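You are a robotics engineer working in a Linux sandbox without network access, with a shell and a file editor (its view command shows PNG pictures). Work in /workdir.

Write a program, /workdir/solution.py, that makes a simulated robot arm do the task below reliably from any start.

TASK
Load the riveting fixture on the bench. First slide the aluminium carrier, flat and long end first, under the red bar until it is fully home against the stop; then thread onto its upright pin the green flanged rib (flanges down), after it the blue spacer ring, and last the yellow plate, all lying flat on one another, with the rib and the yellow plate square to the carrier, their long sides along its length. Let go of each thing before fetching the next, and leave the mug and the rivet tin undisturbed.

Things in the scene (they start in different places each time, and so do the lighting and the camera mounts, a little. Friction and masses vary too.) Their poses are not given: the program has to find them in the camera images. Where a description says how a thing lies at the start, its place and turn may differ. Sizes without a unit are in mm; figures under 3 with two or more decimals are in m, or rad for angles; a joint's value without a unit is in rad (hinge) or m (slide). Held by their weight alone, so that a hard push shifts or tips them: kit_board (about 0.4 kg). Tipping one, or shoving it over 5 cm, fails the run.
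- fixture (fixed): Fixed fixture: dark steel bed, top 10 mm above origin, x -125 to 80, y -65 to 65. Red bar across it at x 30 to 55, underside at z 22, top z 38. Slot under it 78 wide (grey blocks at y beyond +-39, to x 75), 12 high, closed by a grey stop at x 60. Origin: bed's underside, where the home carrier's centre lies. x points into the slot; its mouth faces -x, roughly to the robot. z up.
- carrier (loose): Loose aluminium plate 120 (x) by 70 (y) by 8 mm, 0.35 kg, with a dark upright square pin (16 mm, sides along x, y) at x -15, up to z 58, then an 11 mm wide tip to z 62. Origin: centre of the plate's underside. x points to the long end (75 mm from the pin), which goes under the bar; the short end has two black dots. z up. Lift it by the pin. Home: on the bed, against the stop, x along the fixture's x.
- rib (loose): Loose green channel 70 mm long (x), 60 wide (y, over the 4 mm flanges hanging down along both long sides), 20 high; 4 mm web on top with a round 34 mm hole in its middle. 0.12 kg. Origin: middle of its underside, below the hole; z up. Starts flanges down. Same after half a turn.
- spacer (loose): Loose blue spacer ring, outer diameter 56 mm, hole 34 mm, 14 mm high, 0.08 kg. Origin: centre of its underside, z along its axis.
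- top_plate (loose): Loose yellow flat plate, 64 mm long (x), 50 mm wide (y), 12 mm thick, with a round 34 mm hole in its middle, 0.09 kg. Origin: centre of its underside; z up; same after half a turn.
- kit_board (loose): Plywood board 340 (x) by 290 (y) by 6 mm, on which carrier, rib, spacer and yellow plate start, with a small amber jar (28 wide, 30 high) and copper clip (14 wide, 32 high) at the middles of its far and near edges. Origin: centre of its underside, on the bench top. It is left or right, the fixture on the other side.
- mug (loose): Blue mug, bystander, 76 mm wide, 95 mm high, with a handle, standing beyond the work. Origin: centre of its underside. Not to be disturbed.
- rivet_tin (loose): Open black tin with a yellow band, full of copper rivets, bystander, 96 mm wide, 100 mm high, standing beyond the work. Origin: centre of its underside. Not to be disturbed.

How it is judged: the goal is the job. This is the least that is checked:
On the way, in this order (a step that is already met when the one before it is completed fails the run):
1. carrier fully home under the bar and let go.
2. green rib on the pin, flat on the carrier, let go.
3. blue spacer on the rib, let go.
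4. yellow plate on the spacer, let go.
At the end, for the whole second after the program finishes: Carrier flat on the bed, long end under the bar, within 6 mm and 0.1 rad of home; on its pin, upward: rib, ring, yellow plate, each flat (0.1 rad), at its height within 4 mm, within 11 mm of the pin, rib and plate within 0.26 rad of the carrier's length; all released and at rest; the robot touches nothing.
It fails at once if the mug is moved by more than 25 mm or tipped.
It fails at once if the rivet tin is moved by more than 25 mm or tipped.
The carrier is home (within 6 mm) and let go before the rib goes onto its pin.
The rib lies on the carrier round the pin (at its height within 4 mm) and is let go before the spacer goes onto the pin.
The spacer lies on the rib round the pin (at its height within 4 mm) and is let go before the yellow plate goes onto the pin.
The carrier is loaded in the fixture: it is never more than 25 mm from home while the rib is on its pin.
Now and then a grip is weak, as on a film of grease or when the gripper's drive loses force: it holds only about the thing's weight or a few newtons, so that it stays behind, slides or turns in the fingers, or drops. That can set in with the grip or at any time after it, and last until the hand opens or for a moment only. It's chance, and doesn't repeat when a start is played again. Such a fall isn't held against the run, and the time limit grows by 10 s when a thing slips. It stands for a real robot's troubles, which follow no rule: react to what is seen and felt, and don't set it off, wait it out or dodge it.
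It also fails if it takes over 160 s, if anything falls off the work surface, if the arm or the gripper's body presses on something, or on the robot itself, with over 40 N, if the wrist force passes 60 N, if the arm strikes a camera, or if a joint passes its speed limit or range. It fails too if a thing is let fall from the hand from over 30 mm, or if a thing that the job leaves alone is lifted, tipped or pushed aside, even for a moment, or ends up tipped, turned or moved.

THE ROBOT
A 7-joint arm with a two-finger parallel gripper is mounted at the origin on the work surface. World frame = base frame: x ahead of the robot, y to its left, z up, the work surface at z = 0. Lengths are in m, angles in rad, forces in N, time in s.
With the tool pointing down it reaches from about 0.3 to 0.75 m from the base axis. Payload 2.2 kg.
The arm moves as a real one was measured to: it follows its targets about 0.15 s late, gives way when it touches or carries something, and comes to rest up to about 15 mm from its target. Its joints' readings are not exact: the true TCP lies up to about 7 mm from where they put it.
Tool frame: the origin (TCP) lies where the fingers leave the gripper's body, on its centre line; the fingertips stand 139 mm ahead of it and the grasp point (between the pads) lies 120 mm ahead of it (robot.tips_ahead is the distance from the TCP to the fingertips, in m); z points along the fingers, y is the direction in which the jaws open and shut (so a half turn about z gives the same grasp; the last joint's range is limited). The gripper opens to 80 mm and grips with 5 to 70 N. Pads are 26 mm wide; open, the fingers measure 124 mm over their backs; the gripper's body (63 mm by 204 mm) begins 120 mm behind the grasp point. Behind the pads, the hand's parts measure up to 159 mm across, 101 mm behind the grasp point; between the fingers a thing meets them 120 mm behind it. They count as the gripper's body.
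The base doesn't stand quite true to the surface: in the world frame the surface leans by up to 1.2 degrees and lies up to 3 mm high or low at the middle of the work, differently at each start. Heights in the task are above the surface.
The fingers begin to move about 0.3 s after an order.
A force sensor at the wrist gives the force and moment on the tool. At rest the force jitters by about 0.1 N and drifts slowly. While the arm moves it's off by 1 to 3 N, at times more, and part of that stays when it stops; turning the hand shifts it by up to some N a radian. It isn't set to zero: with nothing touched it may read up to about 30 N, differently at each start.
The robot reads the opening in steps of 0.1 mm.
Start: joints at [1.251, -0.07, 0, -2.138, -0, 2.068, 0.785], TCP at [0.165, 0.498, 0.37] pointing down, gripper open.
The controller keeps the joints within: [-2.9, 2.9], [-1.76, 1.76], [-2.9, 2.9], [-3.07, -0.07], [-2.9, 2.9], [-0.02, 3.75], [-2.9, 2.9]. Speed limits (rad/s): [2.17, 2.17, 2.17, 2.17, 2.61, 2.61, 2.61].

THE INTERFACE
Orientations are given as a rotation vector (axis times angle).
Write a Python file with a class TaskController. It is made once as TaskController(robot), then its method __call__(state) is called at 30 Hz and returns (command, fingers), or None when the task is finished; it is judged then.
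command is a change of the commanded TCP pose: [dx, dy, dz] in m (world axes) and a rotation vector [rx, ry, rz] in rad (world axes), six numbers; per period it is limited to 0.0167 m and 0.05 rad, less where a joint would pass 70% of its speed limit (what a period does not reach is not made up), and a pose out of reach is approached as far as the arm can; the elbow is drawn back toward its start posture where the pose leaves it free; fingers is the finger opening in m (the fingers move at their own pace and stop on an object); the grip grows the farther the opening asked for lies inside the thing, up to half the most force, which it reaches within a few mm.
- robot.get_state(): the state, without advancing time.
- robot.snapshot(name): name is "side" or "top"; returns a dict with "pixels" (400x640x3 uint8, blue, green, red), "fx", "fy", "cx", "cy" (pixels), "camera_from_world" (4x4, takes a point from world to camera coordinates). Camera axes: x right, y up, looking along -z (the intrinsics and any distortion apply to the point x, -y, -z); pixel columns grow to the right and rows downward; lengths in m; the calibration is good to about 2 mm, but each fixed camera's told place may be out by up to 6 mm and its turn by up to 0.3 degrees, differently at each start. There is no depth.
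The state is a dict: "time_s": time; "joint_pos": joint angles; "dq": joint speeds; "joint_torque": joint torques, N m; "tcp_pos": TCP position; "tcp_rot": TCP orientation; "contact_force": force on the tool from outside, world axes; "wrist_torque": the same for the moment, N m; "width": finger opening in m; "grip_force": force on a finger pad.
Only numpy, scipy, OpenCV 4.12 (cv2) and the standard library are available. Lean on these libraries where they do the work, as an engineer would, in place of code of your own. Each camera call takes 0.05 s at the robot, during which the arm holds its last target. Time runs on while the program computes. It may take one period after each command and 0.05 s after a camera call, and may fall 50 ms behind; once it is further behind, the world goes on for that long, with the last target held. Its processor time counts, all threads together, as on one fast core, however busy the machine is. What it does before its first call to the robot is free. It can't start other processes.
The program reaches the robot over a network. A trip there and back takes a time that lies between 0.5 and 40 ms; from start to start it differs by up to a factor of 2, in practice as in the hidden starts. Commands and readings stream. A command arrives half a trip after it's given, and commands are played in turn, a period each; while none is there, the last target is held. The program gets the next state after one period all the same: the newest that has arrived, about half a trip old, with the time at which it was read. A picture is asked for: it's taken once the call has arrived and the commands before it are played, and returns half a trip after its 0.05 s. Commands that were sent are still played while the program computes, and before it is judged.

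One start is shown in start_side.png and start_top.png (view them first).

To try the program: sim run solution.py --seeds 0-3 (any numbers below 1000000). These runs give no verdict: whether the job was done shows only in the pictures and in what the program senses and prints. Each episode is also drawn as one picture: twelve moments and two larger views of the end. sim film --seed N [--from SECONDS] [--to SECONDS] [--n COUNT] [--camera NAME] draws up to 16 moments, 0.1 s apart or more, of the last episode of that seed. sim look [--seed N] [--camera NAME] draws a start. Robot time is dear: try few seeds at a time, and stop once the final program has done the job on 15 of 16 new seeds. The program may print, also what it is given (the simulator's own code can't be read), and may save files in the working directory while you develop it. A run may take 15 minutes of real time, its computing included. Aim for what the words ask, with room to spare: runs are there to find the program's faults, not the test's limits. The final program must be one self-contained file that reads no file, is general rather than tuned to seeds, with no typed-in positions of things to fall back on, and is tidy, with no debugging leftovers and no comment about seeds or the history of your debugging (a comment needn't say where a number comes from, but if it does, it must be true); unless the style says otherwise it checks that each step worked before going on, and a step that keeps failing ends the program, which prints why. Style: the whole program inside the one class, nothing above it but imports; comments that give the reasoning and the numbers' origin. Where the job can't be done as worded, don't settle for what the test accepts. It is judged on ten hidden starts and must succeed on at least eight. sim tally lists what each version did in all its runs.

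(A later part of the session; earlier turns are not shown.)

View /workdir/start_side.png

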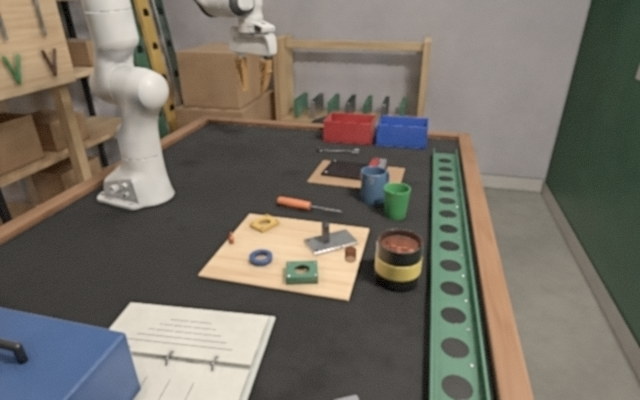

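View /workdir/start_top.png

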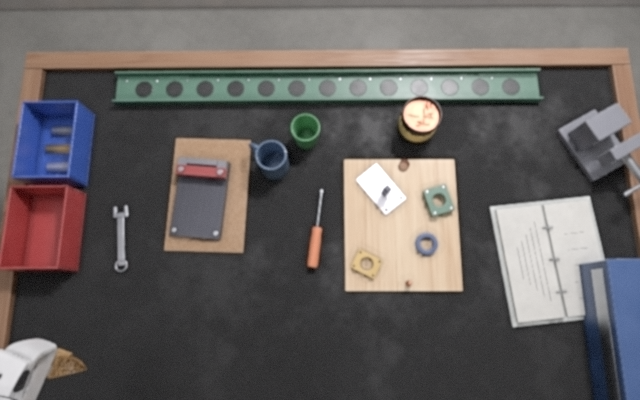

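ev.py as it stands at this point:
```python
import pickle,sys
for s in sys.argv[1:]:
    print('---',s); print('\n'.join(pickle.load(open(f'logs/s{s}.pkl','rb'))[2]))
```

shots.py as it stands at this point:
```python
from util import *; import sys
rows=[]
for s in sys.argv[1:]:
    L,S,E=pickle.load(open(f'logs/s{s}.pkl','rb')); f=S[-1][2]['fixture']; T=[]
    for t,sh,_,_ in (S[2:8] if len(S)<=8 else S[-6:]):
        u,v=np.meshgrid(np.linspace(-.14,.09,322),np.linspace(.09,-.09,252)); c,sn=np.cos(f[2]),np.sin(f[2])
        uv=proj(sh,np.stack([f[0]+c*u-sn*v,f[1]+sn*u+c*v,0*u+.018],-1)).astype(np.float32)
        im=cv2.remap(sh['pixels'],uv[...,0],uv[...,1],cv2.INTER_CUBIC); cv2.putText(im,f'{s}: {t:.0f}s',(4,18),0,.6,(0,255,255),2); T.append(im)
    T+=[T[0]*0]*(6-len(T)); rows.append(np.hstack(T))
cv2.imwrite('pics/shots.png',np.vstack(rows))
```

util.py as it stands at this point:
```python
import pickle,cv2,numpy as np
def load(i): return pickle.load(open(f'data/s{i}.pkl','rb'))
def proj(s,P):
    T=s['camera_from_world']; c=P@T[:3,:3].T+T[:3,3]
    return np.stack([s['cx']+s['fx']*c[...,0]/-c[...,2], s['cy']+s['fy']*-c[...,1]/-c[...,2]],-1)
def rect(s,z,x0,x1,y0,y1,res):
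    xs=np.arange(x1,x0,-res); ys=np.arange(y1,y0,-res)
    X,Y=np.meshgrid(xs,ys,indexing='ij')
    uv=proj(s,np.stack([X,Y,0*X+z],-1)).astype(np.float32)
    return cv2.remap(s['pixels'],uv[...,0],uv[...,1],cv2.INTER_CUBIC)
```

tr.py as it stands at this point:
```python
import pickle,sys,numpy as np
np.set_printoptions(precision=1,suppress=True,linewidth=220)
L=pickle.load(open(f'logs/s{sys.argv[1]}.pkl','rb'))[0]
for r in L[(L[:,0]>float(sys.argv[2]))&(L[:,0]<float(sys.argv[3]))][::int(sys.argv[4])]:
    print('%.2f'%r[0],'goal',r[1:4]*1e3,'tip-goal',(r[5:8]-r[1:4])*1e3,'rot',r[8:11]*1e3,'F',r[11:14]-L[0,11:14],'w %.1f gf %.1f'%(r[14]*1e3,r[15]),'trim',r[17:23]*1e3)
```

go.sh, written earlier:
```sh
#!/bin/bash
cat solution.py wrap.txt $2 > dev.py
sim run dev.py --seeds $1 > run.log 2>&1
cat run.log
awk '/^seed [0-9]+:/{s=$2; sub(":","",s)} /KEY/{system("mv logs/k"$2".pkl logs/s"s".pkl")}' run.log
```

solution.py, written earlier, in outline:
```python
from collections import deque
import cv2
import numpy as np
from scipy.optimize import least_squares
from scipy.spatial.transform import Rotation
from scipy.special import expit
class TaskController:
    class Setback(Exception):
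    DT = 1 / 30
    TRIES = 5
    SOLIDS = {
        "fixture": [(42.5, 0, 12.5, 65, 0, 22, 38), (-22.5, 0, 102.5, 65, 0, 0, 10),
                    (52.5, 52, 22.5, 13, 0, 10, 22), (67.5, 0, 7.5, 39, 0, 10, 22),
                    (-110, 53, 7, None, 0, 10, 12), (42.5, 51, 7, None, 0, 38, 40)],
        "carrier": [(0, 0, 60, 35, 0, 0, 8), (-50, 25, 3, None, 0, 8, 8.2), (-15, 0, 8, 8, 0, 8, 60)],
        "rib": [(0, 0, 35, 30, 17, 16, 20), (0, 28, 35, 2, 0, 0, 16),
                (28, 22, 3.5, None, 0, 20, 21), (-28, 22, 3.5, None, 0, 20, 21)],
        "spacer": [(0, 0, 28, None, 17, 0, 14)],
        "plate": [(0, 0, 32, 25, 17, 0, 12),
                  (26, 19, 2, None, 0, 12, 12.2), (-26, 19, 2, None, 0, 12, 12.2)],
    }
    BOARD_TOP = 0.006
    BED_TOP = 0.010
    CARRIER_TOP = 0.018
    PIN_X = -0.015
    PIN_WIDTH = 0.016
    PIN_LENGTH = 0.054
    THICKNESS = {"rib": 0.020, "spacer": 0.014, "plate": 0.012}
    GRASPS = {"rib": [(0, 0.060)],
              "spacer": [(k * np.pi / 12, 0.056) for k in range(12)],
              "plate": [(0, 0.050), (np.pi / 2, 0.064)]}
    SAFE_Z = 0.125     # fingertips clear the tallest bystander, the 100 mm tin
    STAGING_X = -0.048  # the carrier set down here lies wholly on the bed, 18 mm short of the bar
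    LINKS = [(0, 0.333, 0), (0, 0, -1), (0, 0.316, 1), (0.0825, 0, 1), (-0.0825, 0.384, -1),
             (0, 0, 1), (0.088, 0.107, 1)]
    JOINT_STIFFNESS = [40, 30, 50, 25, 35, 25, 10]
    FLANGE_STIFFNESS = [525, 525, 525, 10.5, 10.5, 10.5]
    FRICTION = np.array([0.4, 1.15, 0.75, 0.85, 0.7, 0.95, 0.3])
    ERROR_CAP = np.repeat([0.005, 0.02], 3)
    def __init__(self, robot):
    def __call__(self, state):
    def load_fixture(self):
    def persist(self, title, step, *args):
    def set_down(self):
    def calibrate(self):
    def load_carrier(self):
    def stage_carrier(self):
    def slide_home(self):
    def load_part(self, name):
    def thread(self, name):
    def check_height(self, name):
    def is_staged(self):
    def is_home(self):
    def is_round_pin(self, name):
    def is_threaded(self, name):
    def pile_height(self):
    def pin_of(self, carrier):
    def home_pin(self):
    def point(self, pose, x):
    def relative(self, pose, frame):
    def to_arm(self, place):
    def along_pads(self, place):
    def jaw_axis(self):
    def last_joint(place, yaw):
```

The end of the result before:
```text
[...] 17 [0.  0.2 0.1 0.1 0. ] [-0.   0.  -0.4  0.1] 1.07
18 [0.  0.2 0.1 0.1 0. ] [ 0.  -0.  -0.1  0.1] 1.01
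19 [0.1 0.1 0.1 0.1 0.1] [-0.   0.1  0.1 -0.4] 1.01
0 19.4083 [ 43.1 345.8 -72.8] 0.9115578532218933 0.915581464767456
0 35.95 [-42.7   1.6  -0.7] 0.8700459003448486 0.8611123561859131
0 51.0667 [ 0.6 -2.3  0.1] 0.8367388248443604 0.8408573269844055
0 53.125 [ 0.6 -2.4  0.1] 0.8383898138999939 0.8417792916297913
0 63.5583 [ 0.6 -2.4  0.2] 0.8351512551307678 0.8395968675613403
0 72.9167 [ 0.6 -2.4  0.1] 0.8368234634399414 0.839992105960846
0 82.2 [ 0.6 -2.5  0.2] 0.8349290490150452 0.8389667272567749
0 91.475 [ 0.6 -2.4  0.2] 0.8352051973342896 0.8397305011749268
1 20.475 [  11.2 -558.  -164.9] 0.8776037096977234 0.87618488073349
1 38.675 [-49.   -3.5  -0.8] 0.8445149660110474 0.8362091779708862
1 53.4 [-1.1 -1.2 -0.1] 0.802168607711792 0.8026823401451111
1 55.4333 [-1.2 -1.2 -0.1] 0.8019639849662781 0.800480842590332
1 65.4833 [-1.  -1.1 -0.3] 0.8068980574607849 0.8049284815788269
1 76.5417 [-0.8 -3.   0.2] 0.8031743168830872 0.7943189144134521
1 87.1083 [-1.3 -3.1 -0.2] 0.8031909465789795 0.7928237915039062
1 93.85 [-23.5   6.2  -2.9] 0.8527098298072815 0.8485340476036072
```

```bash
cd /workdir; ./go.sh 0-2; python3 ev.py 0 1 2 | grep -v "^0.0"; python3 shots.py 0 1 2
```

View /workdir/pics/shots.png

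```text
seed 0: ran (123.53 s, 1.98 s of it while the program computed)
  peaks (forces smoothed over 0.04 s; joint_speed as a share of its limit): {'wrist_N': 12.27, 'joint_speed': 0.63}
  printed:
    45.4 s, threading the rib: it has slipped from the fingers
    83.7 s, threading the plate: the jaws closed to 6 mm, not 16 mm
    92.0 s, threading the plate: the jaws closed to 6 mm, not 16 mm
    100.8 s, threading the plate: the jaws closed to 6 mm, not 16 mm
    109.9 s, threading the plate: the jaws closed to 6 mm, not 16 mm
    119.0 s, threading the plate: the jaws closed to 6 mm, not 16 mm
    Stopped: threading the plate failed 5 times
    KEY 071109
seed 1: ran (104.72 s, 1.94 s of it while the program computed)
  peaks (forces smoothed over 0.04 s; joint_speed as a share of its limit): {'wrist_N': 12.53, 'joint_speed': 0.59}
  printed:
    64.8 s, threading the spacer: the jaws closed to 6 mm, not 16 mm
    73.7 s, threading the spacer: the jaws closed to 6 mm, not 16 mm
    82.7 s, threading the spacer: the jaws closed to 6 mm, not 16 mm
    91.4 s, threading the spacer: the jaws closed to 6 mm, not 16 mm
    100.2 s, threading the spacer: the jaws closed to 6 mm, not 16 mm
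    Stopped: threading the spacer failed 5 times
    KEY 096947
seed 2: ran (107.96 s, 2.18 s of it while the program computed)
  peaks (forces smoothed over 0.04 s; joint_speed as a share of its limit): {'wrist_N': 13.96, 'joint_speed': 0.68}
  printed:
    68.2 s, threading the spacer: the jaws closed to 6 mm, not 16 mm
    77.0 s, threading the spacer: the jaws closed to 6 mm, not 16 mm
    85.9 s, threading the spacer: the jaws closed to 6 mm, not 16 mm
    94.8 s, threading the spacer: the jaws closed to 6 mm, not 16 mm
    103.6 s, threading the spacer: the jaws closed to 6 mm, not 16 mm
    Stopped: threading the spacer failed 5 times
    KEY 091320
seed 0 drawn, picture: /workdir/pics/film_28_0.png
seed 1 drawn, picture: /workdir/pics/film_28_1.png
seed 2 drawn, picture: /workdir/pics/film_28_2.png
3 run
--- 0
5.2 touch 21.0 above lowest 32.0 err [-0.1  0.8  0. ]
7.2 grip 13.9 err [ 0.8 -0.7 -1.3]
11.7 grip 14.0 err [-0.3  3.4  0.2]
14.7 seen carrier [565.9 220.2 -57.6] rel [ 42.3 349.  -72.9] score 0.91 0.03 anch
14.7 seen carrier [565.9 220.2 -57.6] rel [ 42.3 348.9 -72.9] score 0.91 0.03 anch [-0.9 -1.7]
18.6 touch 21.1 above lowest 32.1 err [0.2 0.3 0. ]
19.9 grip 13.9 err [-0.7 -0.   1.1]
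24.7 touch 32.9 above lowest 25.7 err [ 2. -0.  0.]
28.3 seen carrier [ 572.9 -137.2   15.6] rel [-45.1   2.3   0.4] score 0.86 0.03 anch [-0.9 -1.7]
32.2 touch 23.8 above lowest 30.8 err [ 0.4 -0.1  0. ]
33.4 grip 13.9 err [-0.1  1.   1.1]
36.5 pushed -0.7
39.3 seen carrier [ 617.7 -128.2   15.6] rel [ 0.6 -0.9  0.3] score 0.84 0.03 anch [-0.9 -1.7] [-1.1 -4.6]
39.3 seen carrier [ 617.7 -128.2   15.6] rel [ 0.6 -0.9  0.4] score 0.84 0.03 anch [-0.9 -1.7] [-0.9 -4.2]
39.3 seen rib [430.9 246.7   1.4] rel [-81.  410.  -13.8] score 0.80 0.03 anch [-0.9 -1.7] [-0.9 -4.2]
43.9 touch 12.7 above lowest 31.7 err [0.4 0.3 0. ]
44.9 grip 58.1 err [-0.3  0.  -0.3]
48.2 seen carrier [ 617.7 -128.2   15.6] rel [ 0.6 -0.9  0.3] score 0.84 0.03 anch [-0.9 -1.7] [-0.9 -4.2]
48.2 seen rib [4.310e+02 2.437e+02 1.000e-01] rel [-81.8 407.1 -15.1] score 0.82 0.03 anch [-0.9 -1.7] [-0.9 -4.2]
52.2 touch 12.1 above lowest 31.1 err [0.5 0.2 0. ]
53.2 grip 57.3 err [-0.3 -0.1  0.1]
60.2 touch 26.2 above lowest 5.8 err [ 0.8 -0.7  0. ]
62.9 seen rib [ 604.2 -133.7   15.3] rel [-13.9  -2.6   0.1] score 0.77 0.03 anch [-0.9 -1.7] [-0.9 -4.2]
62.9 seen carrier [ 616.7 -127.7   15.8] rel [-0.3 -0.1  0.5] score 0.62 0.03 anch [-0.9 -1.7] [-0.9 -4.2]
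62.9 seen spacer [469.  430.9   1.1] rel [  4.2 577.7 -14.1] score 0.87 0.03 anch [-0.9 -1.7] [-0.9 -4.2]
68.0 touch 14.8 above lowest 33.8 err [ 1.2 -0.9  0. ]
69.0 grip 50.3 err [-1.6  1.4  0. ]
75.9 touch 46.2 above lowest 5.9 err [ 0.5 -0.8  0. ]
78.6 seen spacer [ 601.9 -131.8   -3.4] rel [-15.6  -0.2 -18.6] score 0.81 0.03 anch [-0.9 -1.7] [-0.9 -4.2]
78.6 seen carrier [622.8 -94.3  15.2] rel [14.4 30.5 -0. ] score 0.61 0.03 anch [-0.9 -1.7] [-0.9 -4.2]
82.4 touch 62.9 above lowest 35.9 err [0.4 0.4 0. ]
86.6 seen carrier [621.5 -94.5  15.9] rel [13.1 30.7  0.6] score 0.62 0.03 anch [-0.9 -1.7] [-0.9 -4.2]
90.7 touch 60.8 above lowest 33.8 err [0.2 1.5 0. ]
94.8 seen carrier [628.1 -97.3 193.3] rel [ 18.7  26.3 178.1] score 0.63 0.03 anch [-0.9 -1.7] [-0.9 -4.2]
99.5 touch 44.0 above lowest 17.0 err [0.1 0.1 0. ]
103.9 seen carrier [628.1 -97.1 193.4] rel [ 18.8  26.4 178.2] score 0.64 0.03 anch [-0.9 -1.7] [-0.9 -4.2]
108.5 touch 44.0 above lowest 17.0 err [ 0.1 -0.2  0. ]
113.0 seen carrier [628.1 -97.1 193.4] rel [ 18.8  26.4 178.1] score 0.64 0.03 anch [-0.9 -1.7] [-0.9 -4.2]
117.7 touch 44.0 above lowest 17.0 err [ 0.1 -0.2  0. ]
--- 1
6.7 touch 17.4 above lowest 28.4 err [0.8 0.1 0. ]
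8.5 grip 14.1 err [ 0.8  0.3 -0. ]
12.9 grip 14.1 err [1.5 1.2 0.8]
15.8 seen carrier [ 426.1 -255.2  187.3] rel [  11.3 -556.3 -165.2] score 0.88 0.03 anch
15.8 seen carrier [ 426.1 -255.3  187.2] rel [  11.3 -556.4 -165.2] score 0.88 0.03 anch [  7.8 -14.3]
20.0 touch 17.5 above lowest 28.5 err [ 0.2 -0.   0. ]
21.3 grip 14.0 err [-0.4  0.6  1.4]
27.6 touch 35.8 above lowest 28.4 err [1.5 0.8 0. ]
31.2 seen carrier [440.4 299.6  -8. ] rel [-47.6  -4.5  -0.5] score 0.84 0.03 anch [  7.8 -14.3]
35.3 touch 23.4 above lowest 30.4 err [0.2 0.4 0. ]
36.5 grip 13.7 err [-0.8 -0.1  0.5]
39.8 pushed -2.1
42.6 seen carrier [487.3 297.5  -7.5] rel [-0.9 -0.4  0.1] score 0.80 0.03 anch [  7.8 -14.3] [ 9.5 -9.2]
42.6 seen carrier [487.3 297.5  -7.5] rel [-0.9 -0.4  0.1] score 0.80 0.03 anch [  7.8 -14.3] [ 9.9 -9.5]
42.6 seen rib [ 568.8 -239.6  -43.9] rel [ 150.7 -522.   -36.3] score 0.85 0.03 anch [  7.8 -14.3] [ 9.9 -9.5]
47.6 touch 7.4 above lowest 26.4 err [0.2 0.5 0. ]
48.6 grip 57.3 err [ 0.4  0.9 -0.6]
56.2 touch 25.3 above lowest 6.0 err [ 1.2 -0.3  0. ]
58.9 seen rib [474.5 297.8  -7.5] rel [-13.6  -1.7   0.1] score 0.77 0.03 anch [  7.8 -14.3] [ 9.9 -9.5]
58.9 seen carrier [517.1 316.2 183.5] rel [  26.2   22.  -169. ] score 0.74 0.03 anch [  7.8 -14.3] [ 9.9 -9.5]
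63.4 touch 42.2 above lowest 29.2 err [ 0.2 -0.2  0. ]
67.8 seen carrier [517.3 316.3 183.9] rel [  26.4   22.2 -168.6] score 0.74 0.03 anch [  7.8 -14.3] [ 9.9 -9.5]
72.3 touch 42.2 above lowest 29.2 err [ 0.3 -0.2  0. ]
76.8 seen carrier [517.3 316.6 183.6] rel [  26.3   22.5 -168.9] score 0.74 0.03 anch [  7.8 -14.3] [ 9.9 -9.5]
81.3 touch 42.2 above lowest 29.2 err [ 0.3 -0.2  0. ]
85.8 seen carrier [516.4 314.7 183.8] rel [  25.7   20.6 -168.7] score 0.74 0.03 anch [  7.8 -14.3] [ 9.9 -9.5]
90.0 touch 42.2 above lowest 29.2 err [ 0.3 -0.2  0. ]
94.5 seen carrier [517.1 315.9 183.2] rel [  26.2   21.8 -169.2] score 0.74 0.03 anch [  7.8 -14.3] [ 9.9 -9.5]
98.9 touch 42.2 above lowest 29.2 err [ 0.3 -0.2  0. ]
--- 2
5.1 touch 19.8 above lowest 30.8 err [0.2 0.3 0. ]
7.3 grip 14.0 err [ 0.2  1.  -1.2]
11.8 grip 14.0 err [-1.3  2.8 -0.2]
14.8 seen carrier [518.9 348.4 110.5] rel [  3.3 579.7 115.9] score 0.83 0.03 anch
14.8 seen carrier [518.9 348.3 110.5] rel [  3.3 579.7 115.9] score 0.84 0.03 anch [-2.3 -3.4]
19.0 touch 19.8 above lowest 30.8 err [0.2 0.1 0. ]
20.3 grip 13.9 err [-0.5 -0.3  1. ]
26.3 touch 26.9 above lowest 20.0 err [ 1.7 -1.2  0. ]
30.0 seen carrier [ 415.2 -223.7   -6.2] rel [-46.1   0.4  -0.8] score 0.81 0.03 anch [-2.3 -3.4]
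34.1 touch 18.0 above lowest 25.0 err [ 0.4 -0.4  0. ]
35.3 grip 13.9 err [-0.6  0.   0.7]
38.4 pushed -2.8
41.1 seen carrier [ 460.8 -228.4   -5. ] rel [-0.3 -0.   0.4] score 0.82 0.03 anch [-2.3 -3.4] [-2.6 -5.1]
41.1 seen carrier [ 460.9 -228.4   -4.9] rel [-0.2 -0.   0.5] score 0.82 0.03 anch [-2.3 -3.4] [-2.5 -5.3]
41.1 seen rib [444.7 192.6 -51.7] rel [-55.9 417.6 -46.3] score 0.78 0.03 anch [-2.3 -3.4] [-2.5 -5.3]
45.4 touch 8.9 above lowest 27.9 err [1.2 0.5 0. ]
46.4 grip 57.9 err [-1.3  0.  -0.9]
52.9 touch 26.8 above lowest 13.2 err [0.7 0.1 0. ]
55.5 seen rib [ 442.4 -226.6   -5.5] rel [-18.7   0.   -0.1] score 0.78 0.03 anch [-2.3 -3.4] [-2.5 -5.3]
59.6 touch 37.8 above lowest 24.8 err [ 0.5 -0.   0. ]
61.9 seen carrier [ 465.5 -256.7   -8.9] rel [  7.  -27.7  -3.5] score 0.68 0.03 anch [-2.3 -3.4] [-2.5 -5.3]
66.0 touch 54.7 above lowest 41.7 err [ 1.  -2.2  0. ]
71.1 seen carrier [ 477.2 -258.5   -8.3] rel [ 18.9 -28.4  -2.9] score 0.67 0.03 anch [-2.3 -3.4] [-2.5 -5.3]
75.7 touch 36.2 above lowest 23.2 err [ 0.5 -0.1  0. ]
80.0 seen carrier [ 473.1 -258.2   -9.1] rel [ 14.7 -28.5  -3.7] score 0.68 0.03 anch [-2.3 -3.4] [-2.5 -5.3]
84.6 touch 36.7 above lowest 23.7 err [ 0.3 -0.1  0. ]
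88.9 seen carrier [ 472.3 -258.2   -9.1] rel [ 14.  -28.5  -3.7] score 0.68 0.03 anch [-2.3 -3.4] [-2.5 -5.3]
93.4 touch 36.7 above lowest 23.7 err [ 0.3 -0.1  0. ]
97.8 seen carrier [ 471.4 -258.    -8.9] rel [ 13.1 -28.4  -3.5] score 0.68 0.03 anch [-2.3 -3.4] [-2.5 -5.3]
102.2 touch 36.6 above lowest 23.6 err [ 0.8 -0.4  0. ]
```

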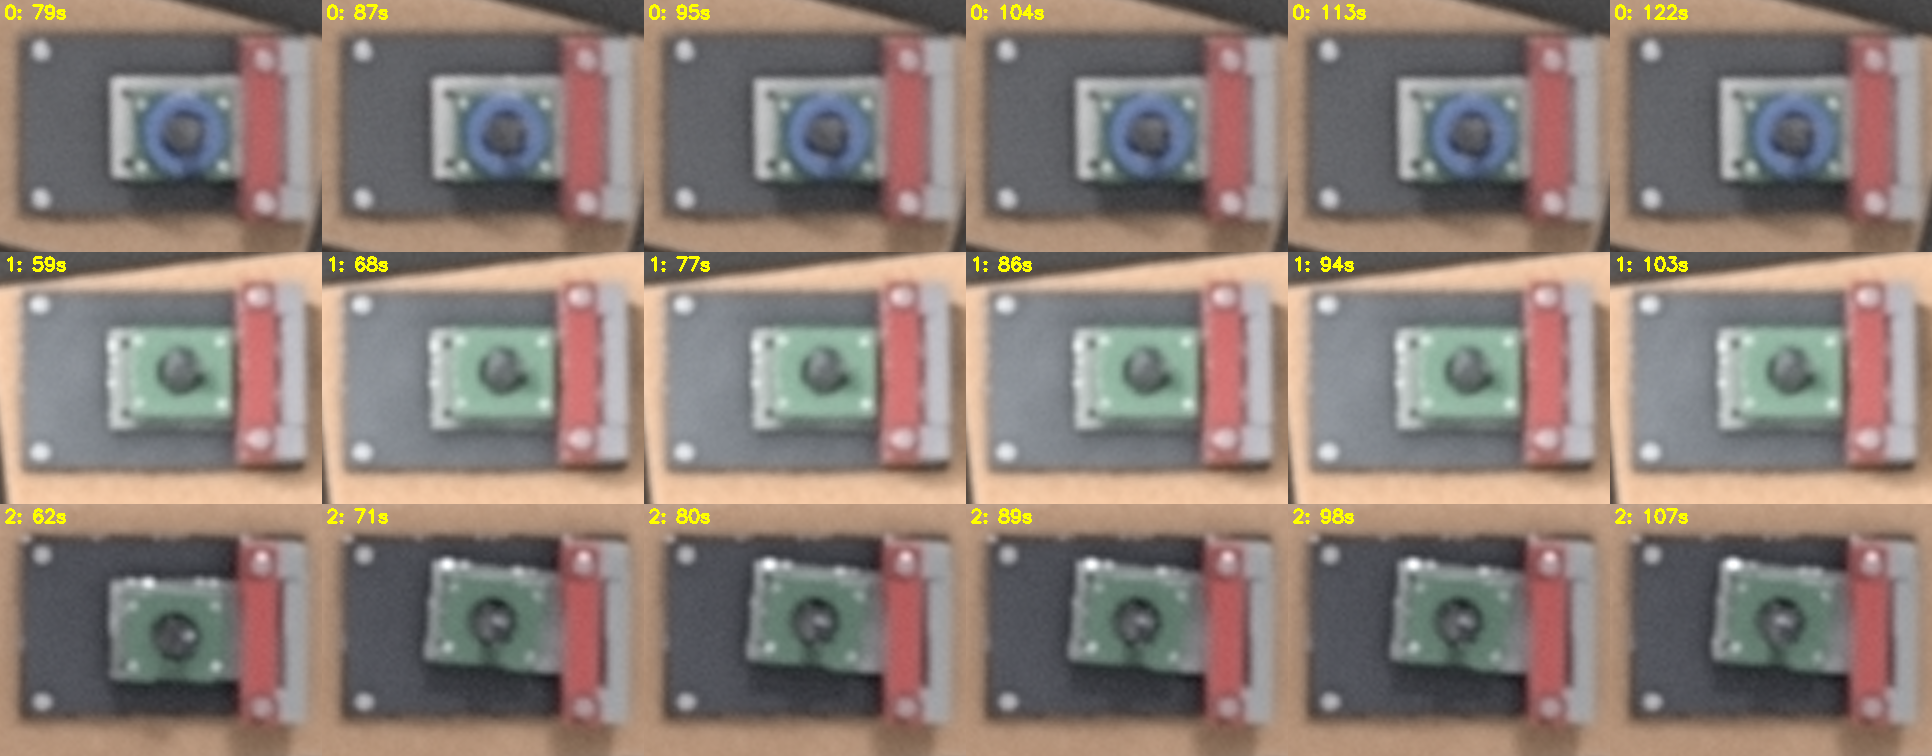

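```bash
cd /workdir; cat > t4.py <<'E'
from util import *; import time,sys
from solution import TaskController as T
cv2.setNumThreads(1); np.set_printoptions(precision=1,suppress=True)
class R:
    def snapshot(s,n): return s.s
for s in (0,1,2):
    L,S,E=pickle.load(open(f'logs/s{s}.pkl','rb')); r=R(); r.s=S[0][1]; c=T(r); c.take_picture()
    for n in T.SOLIDS: c.locate(n)
    for k,(t,sh,seen,stack) in enumerate(S[1:]):
        r.s=sh; c.take_picture()
        if k<3: p=c.locate('carrier')
        else:
            for n in ('rib','spacer'):
                c.locate(n)
                if n not in c.stack and c.is_round_pin(n): c.stack.append(n)
                if n in c.stack: c.base[n]=.018+(n=='spacer')*.02; c.seen[n]=c.fit(n,c.seen[n])[1]
            p=c.seen['carrier']=c.fit('carrier',c.seen['carrier'])[1]
        print(s,t,np.array(c.relative(p,c.seen['fixture']))*[1e3,1e3,57.3],np.array(c.relative(c.seen['rib'],c.seen['fixture']))*[1e3,1e3,57.3])
E
OMP_NUM_THREADS=1 python3 t4.py; python3 tr.py 0 44.3 45.6 2 | cut -c1-140; echo; python3 tr.py 0 68.4 76.5 6| cut -c1-140; echo;  python3 tr.py 2 46 53.5 4| cut -c1-140
```

```text
0 14.675 [ 42.2 348.9 -72.9] [-81.7 410.2 -13.9]
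0 28.3333 [-45.1   2.3   0.4] [-81.7 410.2 -13.9]
0 39.3167 [ 0.6 -0.8  0.4] [-81.7 410.2 -13.9]
0 48.2 [ 0.5 -0.9  0.3] [-82.  407.1 -15.1]
0 62.9 [-0.2 -0.1  0.5] [-13.8  -2.6   0.2]
44.33 goal [429.3 245.2  15.2] tip-goal [0.3 0.  0.2] rot [ 1.4  1.3 -0.5] F [ 0.5 -0.8 -0.2] w 76.0 gf 0.0 trim [-1.8  0.3  1.6  1.6 -0.9  
44.40 goal [429.3 245.2  15.2] tip-goal [ 0.2 -0.1  0.1] rot [ 0.9  0.6 -0.5] F [ 0.6 -0.8 -0.2] w 76.0 gf 0.0 trim [-1.8  0.3  1.6  1.6 -0.
44.47 goal [429.3 245.2  15.2] tip-goal [ 0.1 -0.2 -0. ] rot [ 0.7  0.2 -0.5] F [ 0.8 -0.7 -0.2] w 76.0 gf 0.0 trim [-1.8  0.3  1.6  1.6 -0.
44.53 goal [429.3 245.2  15.2] tip-goal [-0.  -0.2 -0.1] rot [ 0.7 -0.1 -0.5] F [ 0.9 -0.7 -0.1] w 76.0 gf 0.0 trim [-1.8  0.3  1.6  1.6 -0.
44.60 goal [429.3 245.2  15.2] tip-goal [-0.1 -0.1 -0.2] rot [ 0.7 -0.2 -0.6] F [ 0.8 -0.8 -0.1] w 74.9 gf 0.0 trim [-1.8  0.3  1.6  1.6 -0.
44.67 goal [429.3 245.2  15.2] tip-goal [-0.2 -0.1 -0.2] rot [ 0.7 -0.3 -0.6] F [ 0.8 -0.8 -0. ] w 69.9 gf 0.0 trim [-1.8  0.3  1.6  1.6 -0.
44.73 goal [429.3 245.2  15.2] tip-goal [-0.2  0.  -0.2] rot [ 0.7 -0.5 -0.6] F [ 1.1 -0.4 -0.2] w 63.6 gf 0.0 trim [-1.8  0.3  1.6  1.6 -0.
44.80 goal [429.3 245.2  15.2] tip-goal [-0.3  0.  -0.3] rot [ 0.7 -0.6 -0.7] F [ 0.4 -0.8  0.2] w 58.1 gf 34.8 trim [-1.8  0.3  1.6  1.6 -0
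44.87 goal [429.3 245.2  15.2] tip-goal [-0.3  0.  -0.2] rot [ 0.7 -0.6 -0.7] F [ 0.6 -0.8  0.1] w 58.1 gf 34.8 trim [-1.8  0.3  1.6  1.6 -0
44.93 goal [429.3 245.2  16.7] tip-goal [-0.3  0.  -1.8] rot [ 0.7 -0.6 -0.8] F [ 0.8 -0.6  0.1] w 57.4 gf 35.5 trim [-1.8  0.3  1.7  1.6 -1
45.00 goal [429.3 245.2  20.9] tip-goal [-0.3 -0.  -5.9] rot [ 0.7 -0.7 -0.8] F [ 0.8 -0.7  0.1] w 59.7 gf 4.2 trim [-1.8  0.3  1.7  1.7 -1.
45.07 goal [429.3 245.2  27.2] tip-goal [ -0.3   0.  -12.2] rot [ 0.6 -0.6 -0.8] F [ 0.7 -0.9 -0.5] w 59.7 gf 3.0 trim [-1.7  0.3  1.7  1.8 
45.13 goal [429.3 245.2  35.1] tip-goal [ -0.2   0.1 -19.6] rot [ 0.2 -0.6 -0.6] F [ 0.4 -1.3 -0.6] w 59.7 gf 2.9 trim [-1.7  0.3  1.8  1.8 
45.20 goal [429.3 245.2  44.1] tip-goal [ -0.2   0.2 -26.7] rot [-0.2 -0.5 -0.5] F [ 0.7 -1.4 -0.9] w 59.7 gf 2.9 trim [-1.7  0.3  1.8  1.8 
45.27 goal [429.3 245.2  53.6] tip-goal [  0.1   0.2 -32. ] rot [-0.4  0.  -0.3] F [ 0.6 -0.7 -1.1] w 59.5 gf 2.9 trim [-1.7  0.3  1.8  1.8 
45.33 goal [429.3 245.2  63.1] tip-goal [  0.5   0.1 -34.7] rot [-0.4  1.3 -0.1] F [ 1.3 -0.4 -1.6] w 59.2 gf 2.9 trim [-1.7  0.3  1.8  1.8 
45.40 goal [429.3 245.2  67.7] tip-goal [  0.9   0.2 -30.1] rot [-0.6  3.3  0. ] F [ 0.9 -0.8 -0.5] w 53.8 gf 0.0 trim [-1.7  0.3  1.8  1.8 
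45.47 goal [429.3 245.2  67.7] tip-goal [  1.4   0.3 -19.3] rot [-0.4  5.3  0.1] F [ 0.2 -1.4 -0.6] w 50.9 gf 0.0 trim [-1.8  0.3  2.3  1.7 
45.53 goal [429.3 245.2  67.7] tip-goal [ 1.6  0.2 -8. ] rot [0.2 7.  0.2] F [ 0.5 -1.4  0.3] w 50.2 gf 0.0 trim [-2.   0.3  2.8  1.7 -0.   

68.42 goal [467.8 430.4  17.3] tip-goal [-0.8  0.9  0.2] rot [-5.3 -5.7  1.3] F [ 0.4  0.  -0.2] w 72.0 gf 0.0 trim [-3.3  0.   2.1  2.1  5.
68.62 goal [467.8 430.4  17.3] tip-goal [-1.6  1.6  0.2] rot [-6.  -6.6  1.1] F [0.3 0.  0.1] w 72.0 gf 0.0 trim [-3.3  0.   2.1  2.1  5.7  
68.83 goal [467.8 430.4  17.3] tip-goal [-1.6  1.5  0.1] rot [-6.1 -7.1  1.1] F [-0.  -0.1  0. ] w 56.3 gf 0.0 trim [-3.3  0.   2.1  2.1  5.
69.03 goal [467.8 430.4  18.9] tip-goal [-1.6  1.4 -1.6] rot [-6.  -7.2  1.3] F [0.4 0.1 0.3] w 50.3 gf 35.0 trim [-3.2 -0.1  2.1  1.5  4.9 
69.22 goal [467.8 430.4  38.2] tip-goal [ -1.    0.9 -20.5] rot [-3.6 -4.7  0.8] F [ 0.1 -0.  -1.2] w 50.3 gf 35.0 trim [-2.9 -0.4  2.1  0.3
69.42 goal [467.8 430.4  66.9] tip-goal [  0.1   0.6 -35.5] rot [-0.5  1.4  0.2] F [ 0.4  0.5 -1.9] w 50.3 gf 35.0 trim [-2.9 -0.4  2.1  0.3
69.62 goal [467.8 430.4  88.8] tip-goal [ -0.2   1.3 -24. ] rot [-5.9 -0.1  1.1] F [ 0.2  0.2 -0.8] w 50.3 gf 35.0 trim [-2.9 -0.4  2.1  0.3
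69.83 goal [467.8 428.5  92.3] tip-goal [ 0.5  3.7 -0.8] rot [-6.6 -0.8 -1.4] F [0.5 0.4 0.4] w 50.3 gf 35.0 trim [-3.  -0.8  2.5 -1.3  3.5 
70.03 goal [467.9 414.5  92.3] tip-goal [-0.5 14.8  2.1] rot [ -0.9  -3.6 -19.6] F [ 0.3  1.  -0.6] w 50.3 gf 35.0 trim [-2.9 -1.4  1.7 -2.5
70.22 goal [468.5 388.4  92.3] tip-goal [ 1.8 27.3 -3.8] rot [  7.1  -4.2 -37.6] F [0.5 0.2 0.2] w 50.3 gf 35.0 trim [-2.9 -1.5  1.6 -2.5  2
70.42 goal [470.3 352.3  92.3] tip-goal [ 2.3 38.8 -4.1] rot [ 12.2  -4.1 -52. ] F [-0.2  1.3 -0.5] w 50.3 gf 35.0 trim [-2.9 -1.5  1.6 -2.5
70.62 goal [474.  308.1  92.3] tip-goal [ 1.1 45.7 -3.1] rot [ 14.   -6.5 -68. ] F [ 0.7  0.7 -0.7] w 50.3 gf 35.0 trim [-2.9 -1.5  1.6 -2.5
70.83 goal [480.2 257.8  92.3] tip-goal [-1.2 50.  -3.2] rot [ 13.9  -8.8 -81.8] F [ 0.2 -0.  -1.1] w 50.3 gf 35.0 trim [-2.9 -1.5  1.6 -2.5
71.03 goal [489.3 203.5  92.3] tip-goal [-4.9 52.8 -2.8] rot [ 13.3  -9.2 -89.1] F [-0.   0.2 -2.4] w 50.3 gf 35.0 trim [-2.9 -1.5  1.6 -2.5
71.22 goal [501.2 147.2  92.3] tip-goal [-9.  53.2 -2. ] rot [ 11.8  -8.4 -92.3] F [ 0.2  0.1 -0.8] w 50.3 gf 35.0 trim [-2.9 -1.5  1.6 -2.5
71.42 goal [515.9  90.9  92.3] tip-goal [-13.4  52.1  -1.1] rot [  9.8  -6.3 -92.2] F [ 2.1  1.5 -0.1] w 50.3 gf 35.0 trim [-2.9 -1.5  1.6 -
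71.62 goal [532.5  36.7  92.3] tip-goal [-17.8  49.6  -0.2] rot [  7.9  -3.1 -89.1] F [ 0.7 -0.3 -1. ] w 50.3 gf 35.0 trim [-2.9 -1.5  1.6 -
71.83 goal [550.1 -13.6  92.3] tip-goal [-20.1  45.5   1.2] rot [ 11.1   3.  -82.5] F [ 0.2 -0.9 -0.7] w 50.3 gf 35.0 trim [-2.9 -1.5  1.6 -
72.03 goal [567.3 -57.8  92.3] tip-goal [-20.3  39.    0.8] rot [ 13.8   3.7 -72.6] F [ 1.1 -0.8  0.2] w 50.3 gf 35.0 trim [-2.9 -1.5  1.6 -
72.22 goal [582.5 -94.   92.3] tip-goal [-19.   30.9   0.8] rot [ 14.5   4.  -59.8] F [ 1.  -0.  -0.5] w 50.3 gf 35.0 trim [-2.9 -1.5  1.6 -
72.42 goal [ 594.2 -120.    92.3] tip-goal [-15.5  21.    0.6] rot [ 14.8   3.4 -43.9] F [ 1.4 -1.  -1.7] w 50.3 gf 35.0 trim [-2.9 -1.5  1.
72.62 goal [ 600.8 -134.1   92.3] tip-goal [-9.9  7.8 -0.1] rot [ 16.3   1.3 -23.9] F [ 0.3 -0.9 -0.1] w 50.3 gf 35.0 trim [-2.4 -1.2  1.6 -
72.83 goal [ 601.6 -135.9   92.3] tip-goal [-2.8 -4.6 -1. ] rot [15.6 -1.4 -4.3] F [ 0.9 -1.1 -0.5] w 50.3 gf 35.0 trim [-1.3  0.2  1.8  4.1
73.03 goal [ 601.6 -135.9   92.3] tip-goal [ 1.4 -2.6 -2. ] rot [ 5.6 -2.8 -2.7] F [ 1.3 -0.6 -1.4] w 50.3 gf 35.0 trim [-1.3  1.5  2.3  7.2
73.22 goal [ 601.6 -135.9   92.3] tip-goal [ 1.9  0.8 -2.3] rot [-1.4 -2.9 -5.4] F [ 0.6 -0.2 -0.8] w 50.3 gf 35.0 trim [-1.9  1.5  3.   7.5
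73.42 goal [ 601.6 -135.9   92.3] tip-goal [ 2.   0.6 -0.5] rot [-6.   0.6 -3. ] F [ 0.7 -1.1 -0.5] w 50.3 gf 35.0 trim [-2.5  1.3  3.4  6.3
73.62 goal [ 601.6 -135.9   92.3] tip-goal [ 0.9 -0.1  0.4] rot [-4.8  0.5 -3.4] F [ 0.7 -0.8 -0.1] w 50.3 gf 35.0 trim [-3.   1.2  3.3  4.3
73.83 goal [ 601.6 -135.9   89.8] tip-goal [-0.1 -0.8  2.6] rot [ 1.8 -2.7 -3.9] F [ 1.  -0.2 -0.5] w 50.3 gf 35.0 trim [-3.   1.4  3.2  4.2
74.03 goal [ 601.6 -135.9   84.8] tip-goal [-0.4  0.4  5.8] rot [-1.2 -1.8 -1.9] F [ 0.7 -0.4 -0.3] w 50.3 gf 35.0 trim [-2.9  1.5  3.   4.5
74.22 goal [ 601.6 -135.9   79.8] tip-goal [-0.5  1.9  4.7] rot [-6.4  0.1 -1.1] F [ 0.5 -0.7 -0.7] w 50.3 gf 35.0 trim [-2.8  1.1  2.6  3.1
74.42 goal [ 601.6 -135.9   74.8] tip-goal [-0.   1.8  4. ] rot [-7.9  1.1  1.9] F [ 0.5 -0.3 -0.5] w 50.3 gf 35.0 trim [-2.7  0.5  2.6  0.8
74.62 goal [ 601.6 -135.9   69.8] tip-goal [-0.5 -0.7  4.3] rot [ 2.  -1.4 -0.2] F [ 1.1 -0.6 -0.4] w 50.3 gf 35.0 trim [-2.7  0.3  2.6 -0.3
74.83 goal [ 601.6 -135.9   64.8] tip-goal [-0.5 -1.   4.2] rot [ 4.9 -1.8 -1.8] F [ 0.2 -0.4 -0.8] w 50.3 gf 35.0 trim [-2.5  0.7  2.6  1.3
75.03 goal [ 601.6 -135.9   59.8] tip-goal [0.1 1.1 4. ] rot [-2.2  0.5 -2.2] F [ 0.6 -0.3 -1.1] w 50.3 gf 35.0 trim [-2.4  0.6  2.6  1.6 -0
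75.22 goal [ 601.6 -135.9   54.8] tip-goal [0.3 1.3 4.1] rot [-5.7  1.5 -1. ] F [ 0.7 -0.4 -0.7] w 50.3 gf 35.0 trim [-2.5  0.2  2.6  0.2 -0
75.42 goal [ 601.6 -135.9   49.8] tip-goal [0.2 0.9 4.2] rot [-5.1  1.5 -0.5] F [ 0.8 -0.4 -0.6] w 50.3 gf 35.0 trim [-2.6 -0.1  2.6 -1.5  0
75.62 goal [ 601.6 -135.9   44.8] tip-goal [-0.3 -0.8  4.3] rot [ 2.4 -0.8 -0.9] F [ 1.  -0.7 -0.3] w 50.3 gf 35.0 trim [-2.6 -0.1  2.6 -1.9
75.83 goal [ 601.6 -135.9   42.3] tip-goal [ 0.1 -1.2  3.9] rot [ 5.   0.3 -0.7] F [-0.1 -1.1  4.5] w 50.3 gf 35.0 trim [-2.5  0.1  2.6 -0.5
76.03 goal [ 601.6 -135.9   46.2] tip-goal [ 0.8 -0.2 -0.2] rot [-1.6  3.2  0.9] F [ 0.6 -1.1  5.1] w 50.3 gf 35.0 trim [-2.5  0.1  2.6 -0.3
76.22 goal [ 601.6 -135.9   46.2] tip-goal [ 0.9 -0.1 -0.2] rot [-5.1  4.   2.3] F [ 0.3 -1.3  4.2] w 50.3 gf 35.0 trim [-2.5  0.1  2.6 -0.3
76.42 goal [ 601.6 -135.9   46.2] tip-goal [ 1.2  1.6 -0.3] rot [-7.6  4.3  0.7] F [ 0.7 -0.   0.5] w 66.1 gf 0.0 trim [-2.5  0.1  2.6 -0.3 

46.01 goal [442.2 188.7  11.4] tip-goal [-1.  -0.1 -0.8] rot [ 2.3 -1.9  9. ] F [-0.4 -0.2 -0.1] w 76.0 gf 0.0 trim [  0.9   1.7   0.8   1.3
46.14 goal [442.2 188.7  11.4] tip-goal [-1.2  0.1 -0.9] rot [ 2.5 -2.1 10.8] F [0.5 0.2 0.1] w 73.2 gf 0.1 trim [  0.9   1.7   0.8   1.3  -
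46.27 goal [442.2 188.7  11.4] tip-goal [-1.2  0.1 -0.9] rot [ 2.6 -2.2 11.5] F [-0.2  0.  -0.4] w 61.1 gf 0.2 trim [  0.9   1.7   0.8   1.3
46.41 goal [442.2 188.7  11.8] tip-goal [-1.3  0.  -1.3] rot [ 2.7 -2.4 11.7] F [-0.2  0.1 -0.4] w 57.9 gf 35.1 trim [  1.    1.7   0.8   1.
46.54 goal [442.2 188.7  20.4] tip-goal [-1.3  0.  -9.9] rot [ 2.7 -2.4 11.7] F [-0.1  0.2 -0.5] w 57.9 gf 35.1 trim [ 1.2  1.7  1.   2.  -4
46.67 goal [442.2 188.7  36.6] tip-goal [ -1.2   0.  -25.4] rot [ 2.2 -2.6 10.9] F [-0.5 -0.1 -2.4] w 57.9 gf 35.1 trim [ 1.4  1.7  1.2  2.3
46.81 goal [442.2 188.7  55.7] tip-goal [ -0.6  -0.2 -37.1] rot [ 1.3 -1.7  9.4] F [-1.2 -0.6 -2.6] w 57.9 gf 35.1 trim [ 1.4  1.7  1.2  2.3
46.94 goal [442.2 188.7  73.1] tip-goal [  0.6  -0.5 -36.6] rot [2.2 1.6 8.8] F [ 0.7 -1.  -2.6] w 57.9 gf 35.1 trim [ 1.4  1.7  1.2  2.3 -5
47.08 goal [442.2 188.7  84. ] tip-goal [  1.   -0.8 -25.1] rot [4.1 5.2 8.6] F [-0.6 -0.  -1.1] w 57.9 gf 35.1 trim [ 1.3  1.7  1.4  2.5 -4
47.21 goal [442.2 187.5  85.6] tip-goal [ 0.8  0.3 -7.5] rot [ 5.7  7.4 10.7] F [-0.8  0.2 -1.6] w 57.9 gf 35.1 trim [ 1.2  1.9  2.4  3.5 -3
47.34 goal [442.2 178.3  85.6] tip-goal [0.9 9.7 2.7] rot [ 5.8  6.8 27.4] F [-0.3 -0.3 -0.6] w 57.9 gf 35.1 trim [ 1.   2.   2.3  4.7 -2.  
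47.48 goal [442.2 161.   85.6] tip-goal [-0.1 22.7  2.5] rot [ 6.8  1.  54.1] F [-1.   0.8 -0.9] w 57.9 gf 35.1 trim [ 0.9  2.   2.2  5.  -1
47.61 goal [442.2 137.   85.6] tip-goal [-0.3 34.2 -1.2] rot [ 6.3 -6.5 81.2] F [-1.4  0.8 -1.6] w 57.9 gf 35.1 trim [ 0.9  2.   2.2  5.  -1
47.74 goal [442.3 107.5  85.6] tip-goal [ 1.  44.7 -3.2] rot [  5.2  -9.2 105.3] F [-1.3 -0.1 -2.1] w 57.9 gf 35.1 trim [ 0.9  2.   2.2  5. 
47.88 goal [442.3  73.6  85.6] tip-goal [ 1.8 51.7 -3. ] rot [  4.8 -10.4 126.3] F [-1.   0.8 -0.9] w 57.9 gf 35.1 trim [ 0.9  2.   2.2  5. 
48.01 goal [442.4  36.6  85.6] tip-goal [ 1.7 56.1 -2.1] rot [  3.1 -10.4 143.2] F [-0.5 -0.2 -1.4] w 57.9 gf 35.1 trim [ 0.9  2.   2.2  5. 
48.14 goal [442.5  -2.2  85.6] tip-goal [ 1.3 59.1 -1.4] rot [ -0.7  -8.6 155. ] F [ 0.3 -1.2 -1.4] w 57.9 gf 35.1 trim [ 0.9  2.   2.2  5. 
48.27 goal [442.7 -41.6  85.6] tip-goal [ 0.7 60.1 -0.8] rot [ -2.6  -5.6 161.1] F [-1.1 -0.1 -0.4] w 57.9 gf 35.1 trim [ 0.9  2.   2.2  5. 
48.41 goal [442.8 -80.4  85.6] tip-goal [-0.  59.5 -0.1] rot [ -4.1  -2.5 162.4] F [ 1.2  0.4 -0.2] w 58.7 gf 11.3 trim [ 0.9  2.   2.2  5. 
48.54 goal [ 443.  -117.4   85.6] tip-goal [-2.8 57.7  0.1] rot [ -5.8   0.5 158.6] F [-0.7 -0.4 -2.1] w 56.7 gf 35.0 trim [ 0.9  2.   2.2  
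48.67 goal [ 443.2 -151.3   85.6] tip-goal [-2.5 54.3  1.9] rot [ -4.6   7.3 149.4] F [-1.5  1.8 -2.5] w 56.7 gf 35.0 trim [ 0.9  2.   2.2  
48.81 goal [ 443.4 -180.8   85.6] tip-goal [-1.7 47.3  1.9] rot [  1.3   7.3 133.9] F [ 0.  -0.8 -2.3] w 56.7 gf 35.0 trim [ 0.9  2.   2.2  
48.94 goal [ 443.6 -204.9   85.6] tip-goal [-2.5 38.   0.9] rot [  4.5   3.7 116.4] F [-0.5  1.1 -1.8] w 56.7 gf 35.0 trim [ 0.9  2.   2.2  
49.08 goal [ 443.7 -222.1   85.6] tip-goal [-2.6 27.6  0.4] rot [ 4.7  2.3 93.3] F [-1.2 -0.3 -2.1] w 56.7 gf 35.0 trim [ 0.9  2.   2.2  5. 
49.21 goal [ 443.7 -231.3   85.6] tip-goal [-2.3 15.5  0.2] rot [ 4.5  1.3 64.5] F [-1.2 -0.3 -0.9] w 56.7 gf 35.0 trim [ 1.   1.9  2.1  5.2
49.34 goal [ 443.8 -232.5   85.6] tip-goal [-2.   2.1 -0.3] rot [ 4.2 -0.5 33.6] F [-0.  -0.6 -2.1] w 56.7 gf 35.0 trim [ 1.5  1.7  2.2  6.1
49.48 goal [ 443.8 -232.5   85.6] tip-goal [-1.5 -4.7 -1.1] rot [ 3.3 -2.8 13.9] F [-0.6 -1.4 -2.3] w 56.7 gf 35.0 trim [ 1.8  2.4  2.3  6.8
49.61 goal [ 443.8 -232.5   85.6] tip-goal [-0.  -3.3 -1.6] rot [ 1.4 -4.   3.3] F [ 0.1 -0.2 -1.5] w 56.7 gf 35.0 trim [ 1.9  3.2  2.6  7.3
49.74 goal [ 443.8 -232.5   85.6] tip-goal [ 1.7  0.2 -1.8] rot [-0.8 -3.6 -3. ] F [-0.3  0.5 -1.7] w 56.7 gf 35.0 trim [ 1.7  3.5  2.9  7.3
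49.88 goal [ 443.8 -232.5   85.6] tip-goal [ 2.4  2.  -1. ] rot [-2.1 -1.6 -5.3] F [-0.2  0.2 -1.7] w 56.7 gf 35.0 trim [ 1.3  3.2  3.2  7. 
50.01 goal [ 443.8 -232.5   85.6] tip-goal [ 1.6  1.7 -0.1] rot [-3.3  0.5 -3. ] F [-0.1 -0.3 -1.5] w 56.7 gf 35.0 trim [ 0.9  2.8  3.3  6.4
50.14 goal [ 443.8 -232.5   85.6] tip-goal [0.4 0.6 0.6] rot [-4.2  1.8  0.7] F [-0.  -0.2 -1.8] w 56.7 gf 35.0 trim [ 0.7  2.6  3.2  5.6 -3
50.27 goal [ 443.8 -232.5   83.9] tip-goal [-0.3 -0.1  2.3] rot [-4.5  1.9  2.2] F [-0.3 -0.2 -1.5] w 56.7 gf 35.0 trim [ 0.7  2.5  3.1  4.7
50.41 goal [ 443.8 -232.5   80.6] tip-goal [-0.5 -0.   5.4] rot [-4.3  1.3  0.7] F [-0.3 -0.2 -1.2] w 56.7 gf 35.0 trim [ 0.8  2.6  3.   3.8
50.54 goal [ 443.8 -232.5   77.3] tip-goal [-0.6  0.6  6.3] rot [-3.7  0.3 -1.7] F [-0.3  0.  -1.2] w 56.7 gf 35.0 trim [ 0.9  2.5  2.5  3. 
50.67 goal [ 443.8 -232.5   73.9] tip-goal [-0.4  1.1  5.1] rot [-2.8 -0.9 -3.5] F [-0.2 -1.  -1.8] w 56.7 gf 35.0 trim [ 1.   2.3  2.2  2.4
50.81 goal [ 443.8 -232.5   70.6] tip-goal [-0.   1.1  4. ] rot [-1.7 -1.6 -4.6] F [-0.2 -0.  -1.6] w 56.7 gf 35.0 trim [ 1.1  2.1  2.2  2. 
50.94 goal [ 443.8 -232.5   67.3] tip-goal [0.2 0.8 3.7] rot [-0.8 -1.6 -4.6] F [-0.3 -0.1 -1.4] w 56.7 gf 35.0 trim [ 1.   1.9  2.3  1.8 -3
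51.08 goal [ 443.8 -232.5   63.9] tip-goal [0.1 0.3 3.9] rot [-0.2 -1.4 -3.9] F [-0.3 -0.  -1.5] w 56.7 gf 35.0 trim [ 1.   1.8  2.4  1.7 -3
51.21 goal [ 443.8 -232.5   60.6] tip-goal [-0.1 -0.1  4.1] rot [ 0.3 -1.2 -3.2] F [-0.5  0.1 -1.7] w 56.7 gf 35.0 trim [ 1.   1.8  2.4  1.7
51.34 goal [ 443.8 -232.5   57.3] tip-goal [-0.2 -0.2  4.2] rot [ 0.7 -1.  -3.1] F [-0.  -0.2 -1.7] w 56.7 gf 35.0 trim [ 1.1  1.8  2.4  1.8
51.48 goal [ 443.8 -232.5   53.9] tip-goal [-0.2  0.   4.2] rot [ 0.7 -0.8 -3. ] F [-0.2 -0.3 -1.1] w 56.7 gf 35.0 trim [ 1.1  1.8  2.4  2. 
51.61 goal [ 443.8 -232.5   50.6] tip-goal [-0.   0.3  4.2] rot [ 0.4 -0.5 -2.7] F [-0.6 -0.2 -1.3] w 56.7 gf 35.0 trim [ 1.1  1.8  2.4  2.1
51.74 goal [ 443.8 -232.5   47.3] tip-goal [0.1 0.4 4.2] rot [ 0.2 -0.3 -2.2] F [-0.6  0.1 -1.4] w 56.7 gf 35.0 trim [ 1.1  1.7  2.4  2.1 -4
51.88 goal [ 443.8 -232.5   43.9] tip-goal [0.  0.3 4.1] rot [ 0.1 -0.2 -1.4] F [-0.6  0.3 -1.3] w 56.7 gf 35.0 trim [ 1.1  1.6  2.4  2.2 -4
52.01 goal [ 443.8 -232.5   40.6] tip-goal [0.  0.2 4.2] rot [ 0.  -0.1 -0.8] F [-0.1  0.1 -1.2] w 56.7 gf 35.0 trim [ 1.1  1.6  2.4  2.2 -4
52.14 goal [ 443.8 -232.5   37.3] tip-goal [0.  0.2 4.2] rot [-0.   0.  -0.4] F [ 0.4 -0.2 -1.3] w 56.7 gf 35.0 trim [ 1.1  1.6  2.4  2.2 -4
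52.27 goal [ 443.8 -232.5   33.9] tip-goal [-0.   0.2  4.2] rot [-0.   0.1 -0.1] F [-0.   0.  -1.8] w 56.7 gf 35.0 trim [ 1.1  1.5  2.4  2.2
52.41 goal [ 443.8 -232.5   30.6] tip-goal [-0.   0.1  4.2] rot [-0.   0.1  0.2] F [-0.6 -0.  -1.8] w 56.7 gf 35.0 trim [ 1.1  1.5  2.4  2.2
52.54 goal [ 443.8 -232.5   27.3] tip-goal [-0.   0.1  4.2] rot [-0.   0.2  0.4] F [-0.2 -0.4 -1.6] w 56.7 gf 35.0 trim [ 1.1  1.5  2.4  2.1
52.67 goal [ 443.8 -232.5   23.9] tip-goal [0.2 0.1 4.4] rot [0.1 0.7 0.5] F [-0.4 -0.   0.7] w 56.7 gf 35.2 trim [ 1.1  1.4  2.4  2.1 -4.7 
52.81 goal [ 443.8 -232.5   22.3] tip-goal [0.6 0.1 5. ] rot [0.1 1.9 0.6] F [-0.9 -0.3  3.1] w 56.7 gf 35.2 trim [ 1.   1.4  2.3  2.2 -4.4 
52.94 goal [ 443.8 -232.5   26.8] tip-goal [ 0.7  0.1 -0.2] rot [-0.3  2.6  0.8] F [-0.3 -0.4  4.6] w 56.7 gf 35.2 trim [ 1.   1.4  2.3  2.2
53.08 goal [ 443.8 -232.5   26.8] tip-goal [ 0.8  0.1 -0.3] rot [-0.6  2.9  1. ] F [-1.  -0.2  4.7] w 56.7 gf 35.2 trim [ 1.   1.4  2.3  2.2
53.21 goal [ 443.8 -232.5   26.8] tip-goal [ 0.8  0.1 -0.3] rot [-1.   3.   1.2] F [-1.2 -0.2  4.7] w 56.7 gf 35.2 trim [ 1.   1.4  2.3  2.2
53.34 goal [ 443.8 -232.5   26.8] tip-goal [ 0.8  0.2 -0.3] rot [-1.5  3.3  1.5] F [-1.  -0.3 -0.1] w 62.2 gf 0.0 trim [ 1.   1.4  2.3  2.2 
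53.48 goal [ 443.8 -232.5   26.8] tip-goal [ 0.9  0.4 -0.4] rot [-2.2  3.5  1.4] F [-0.6 -0.4 -0.3] w 72.6 gf 0.0 trim [ 1.   1.4  2.3  2.2 
Traceback (most recent call last):
  File "/workdir/t4.py", line 14, in <module>
    c.locate(n)
    ~~~~~~~~^^^
  File "/workdir/solution.py", line 642, in locate
    raise self.Setback(f"the {name} is not to be seen")
solution.TaskController.Setback: the rib is not to be seen
```

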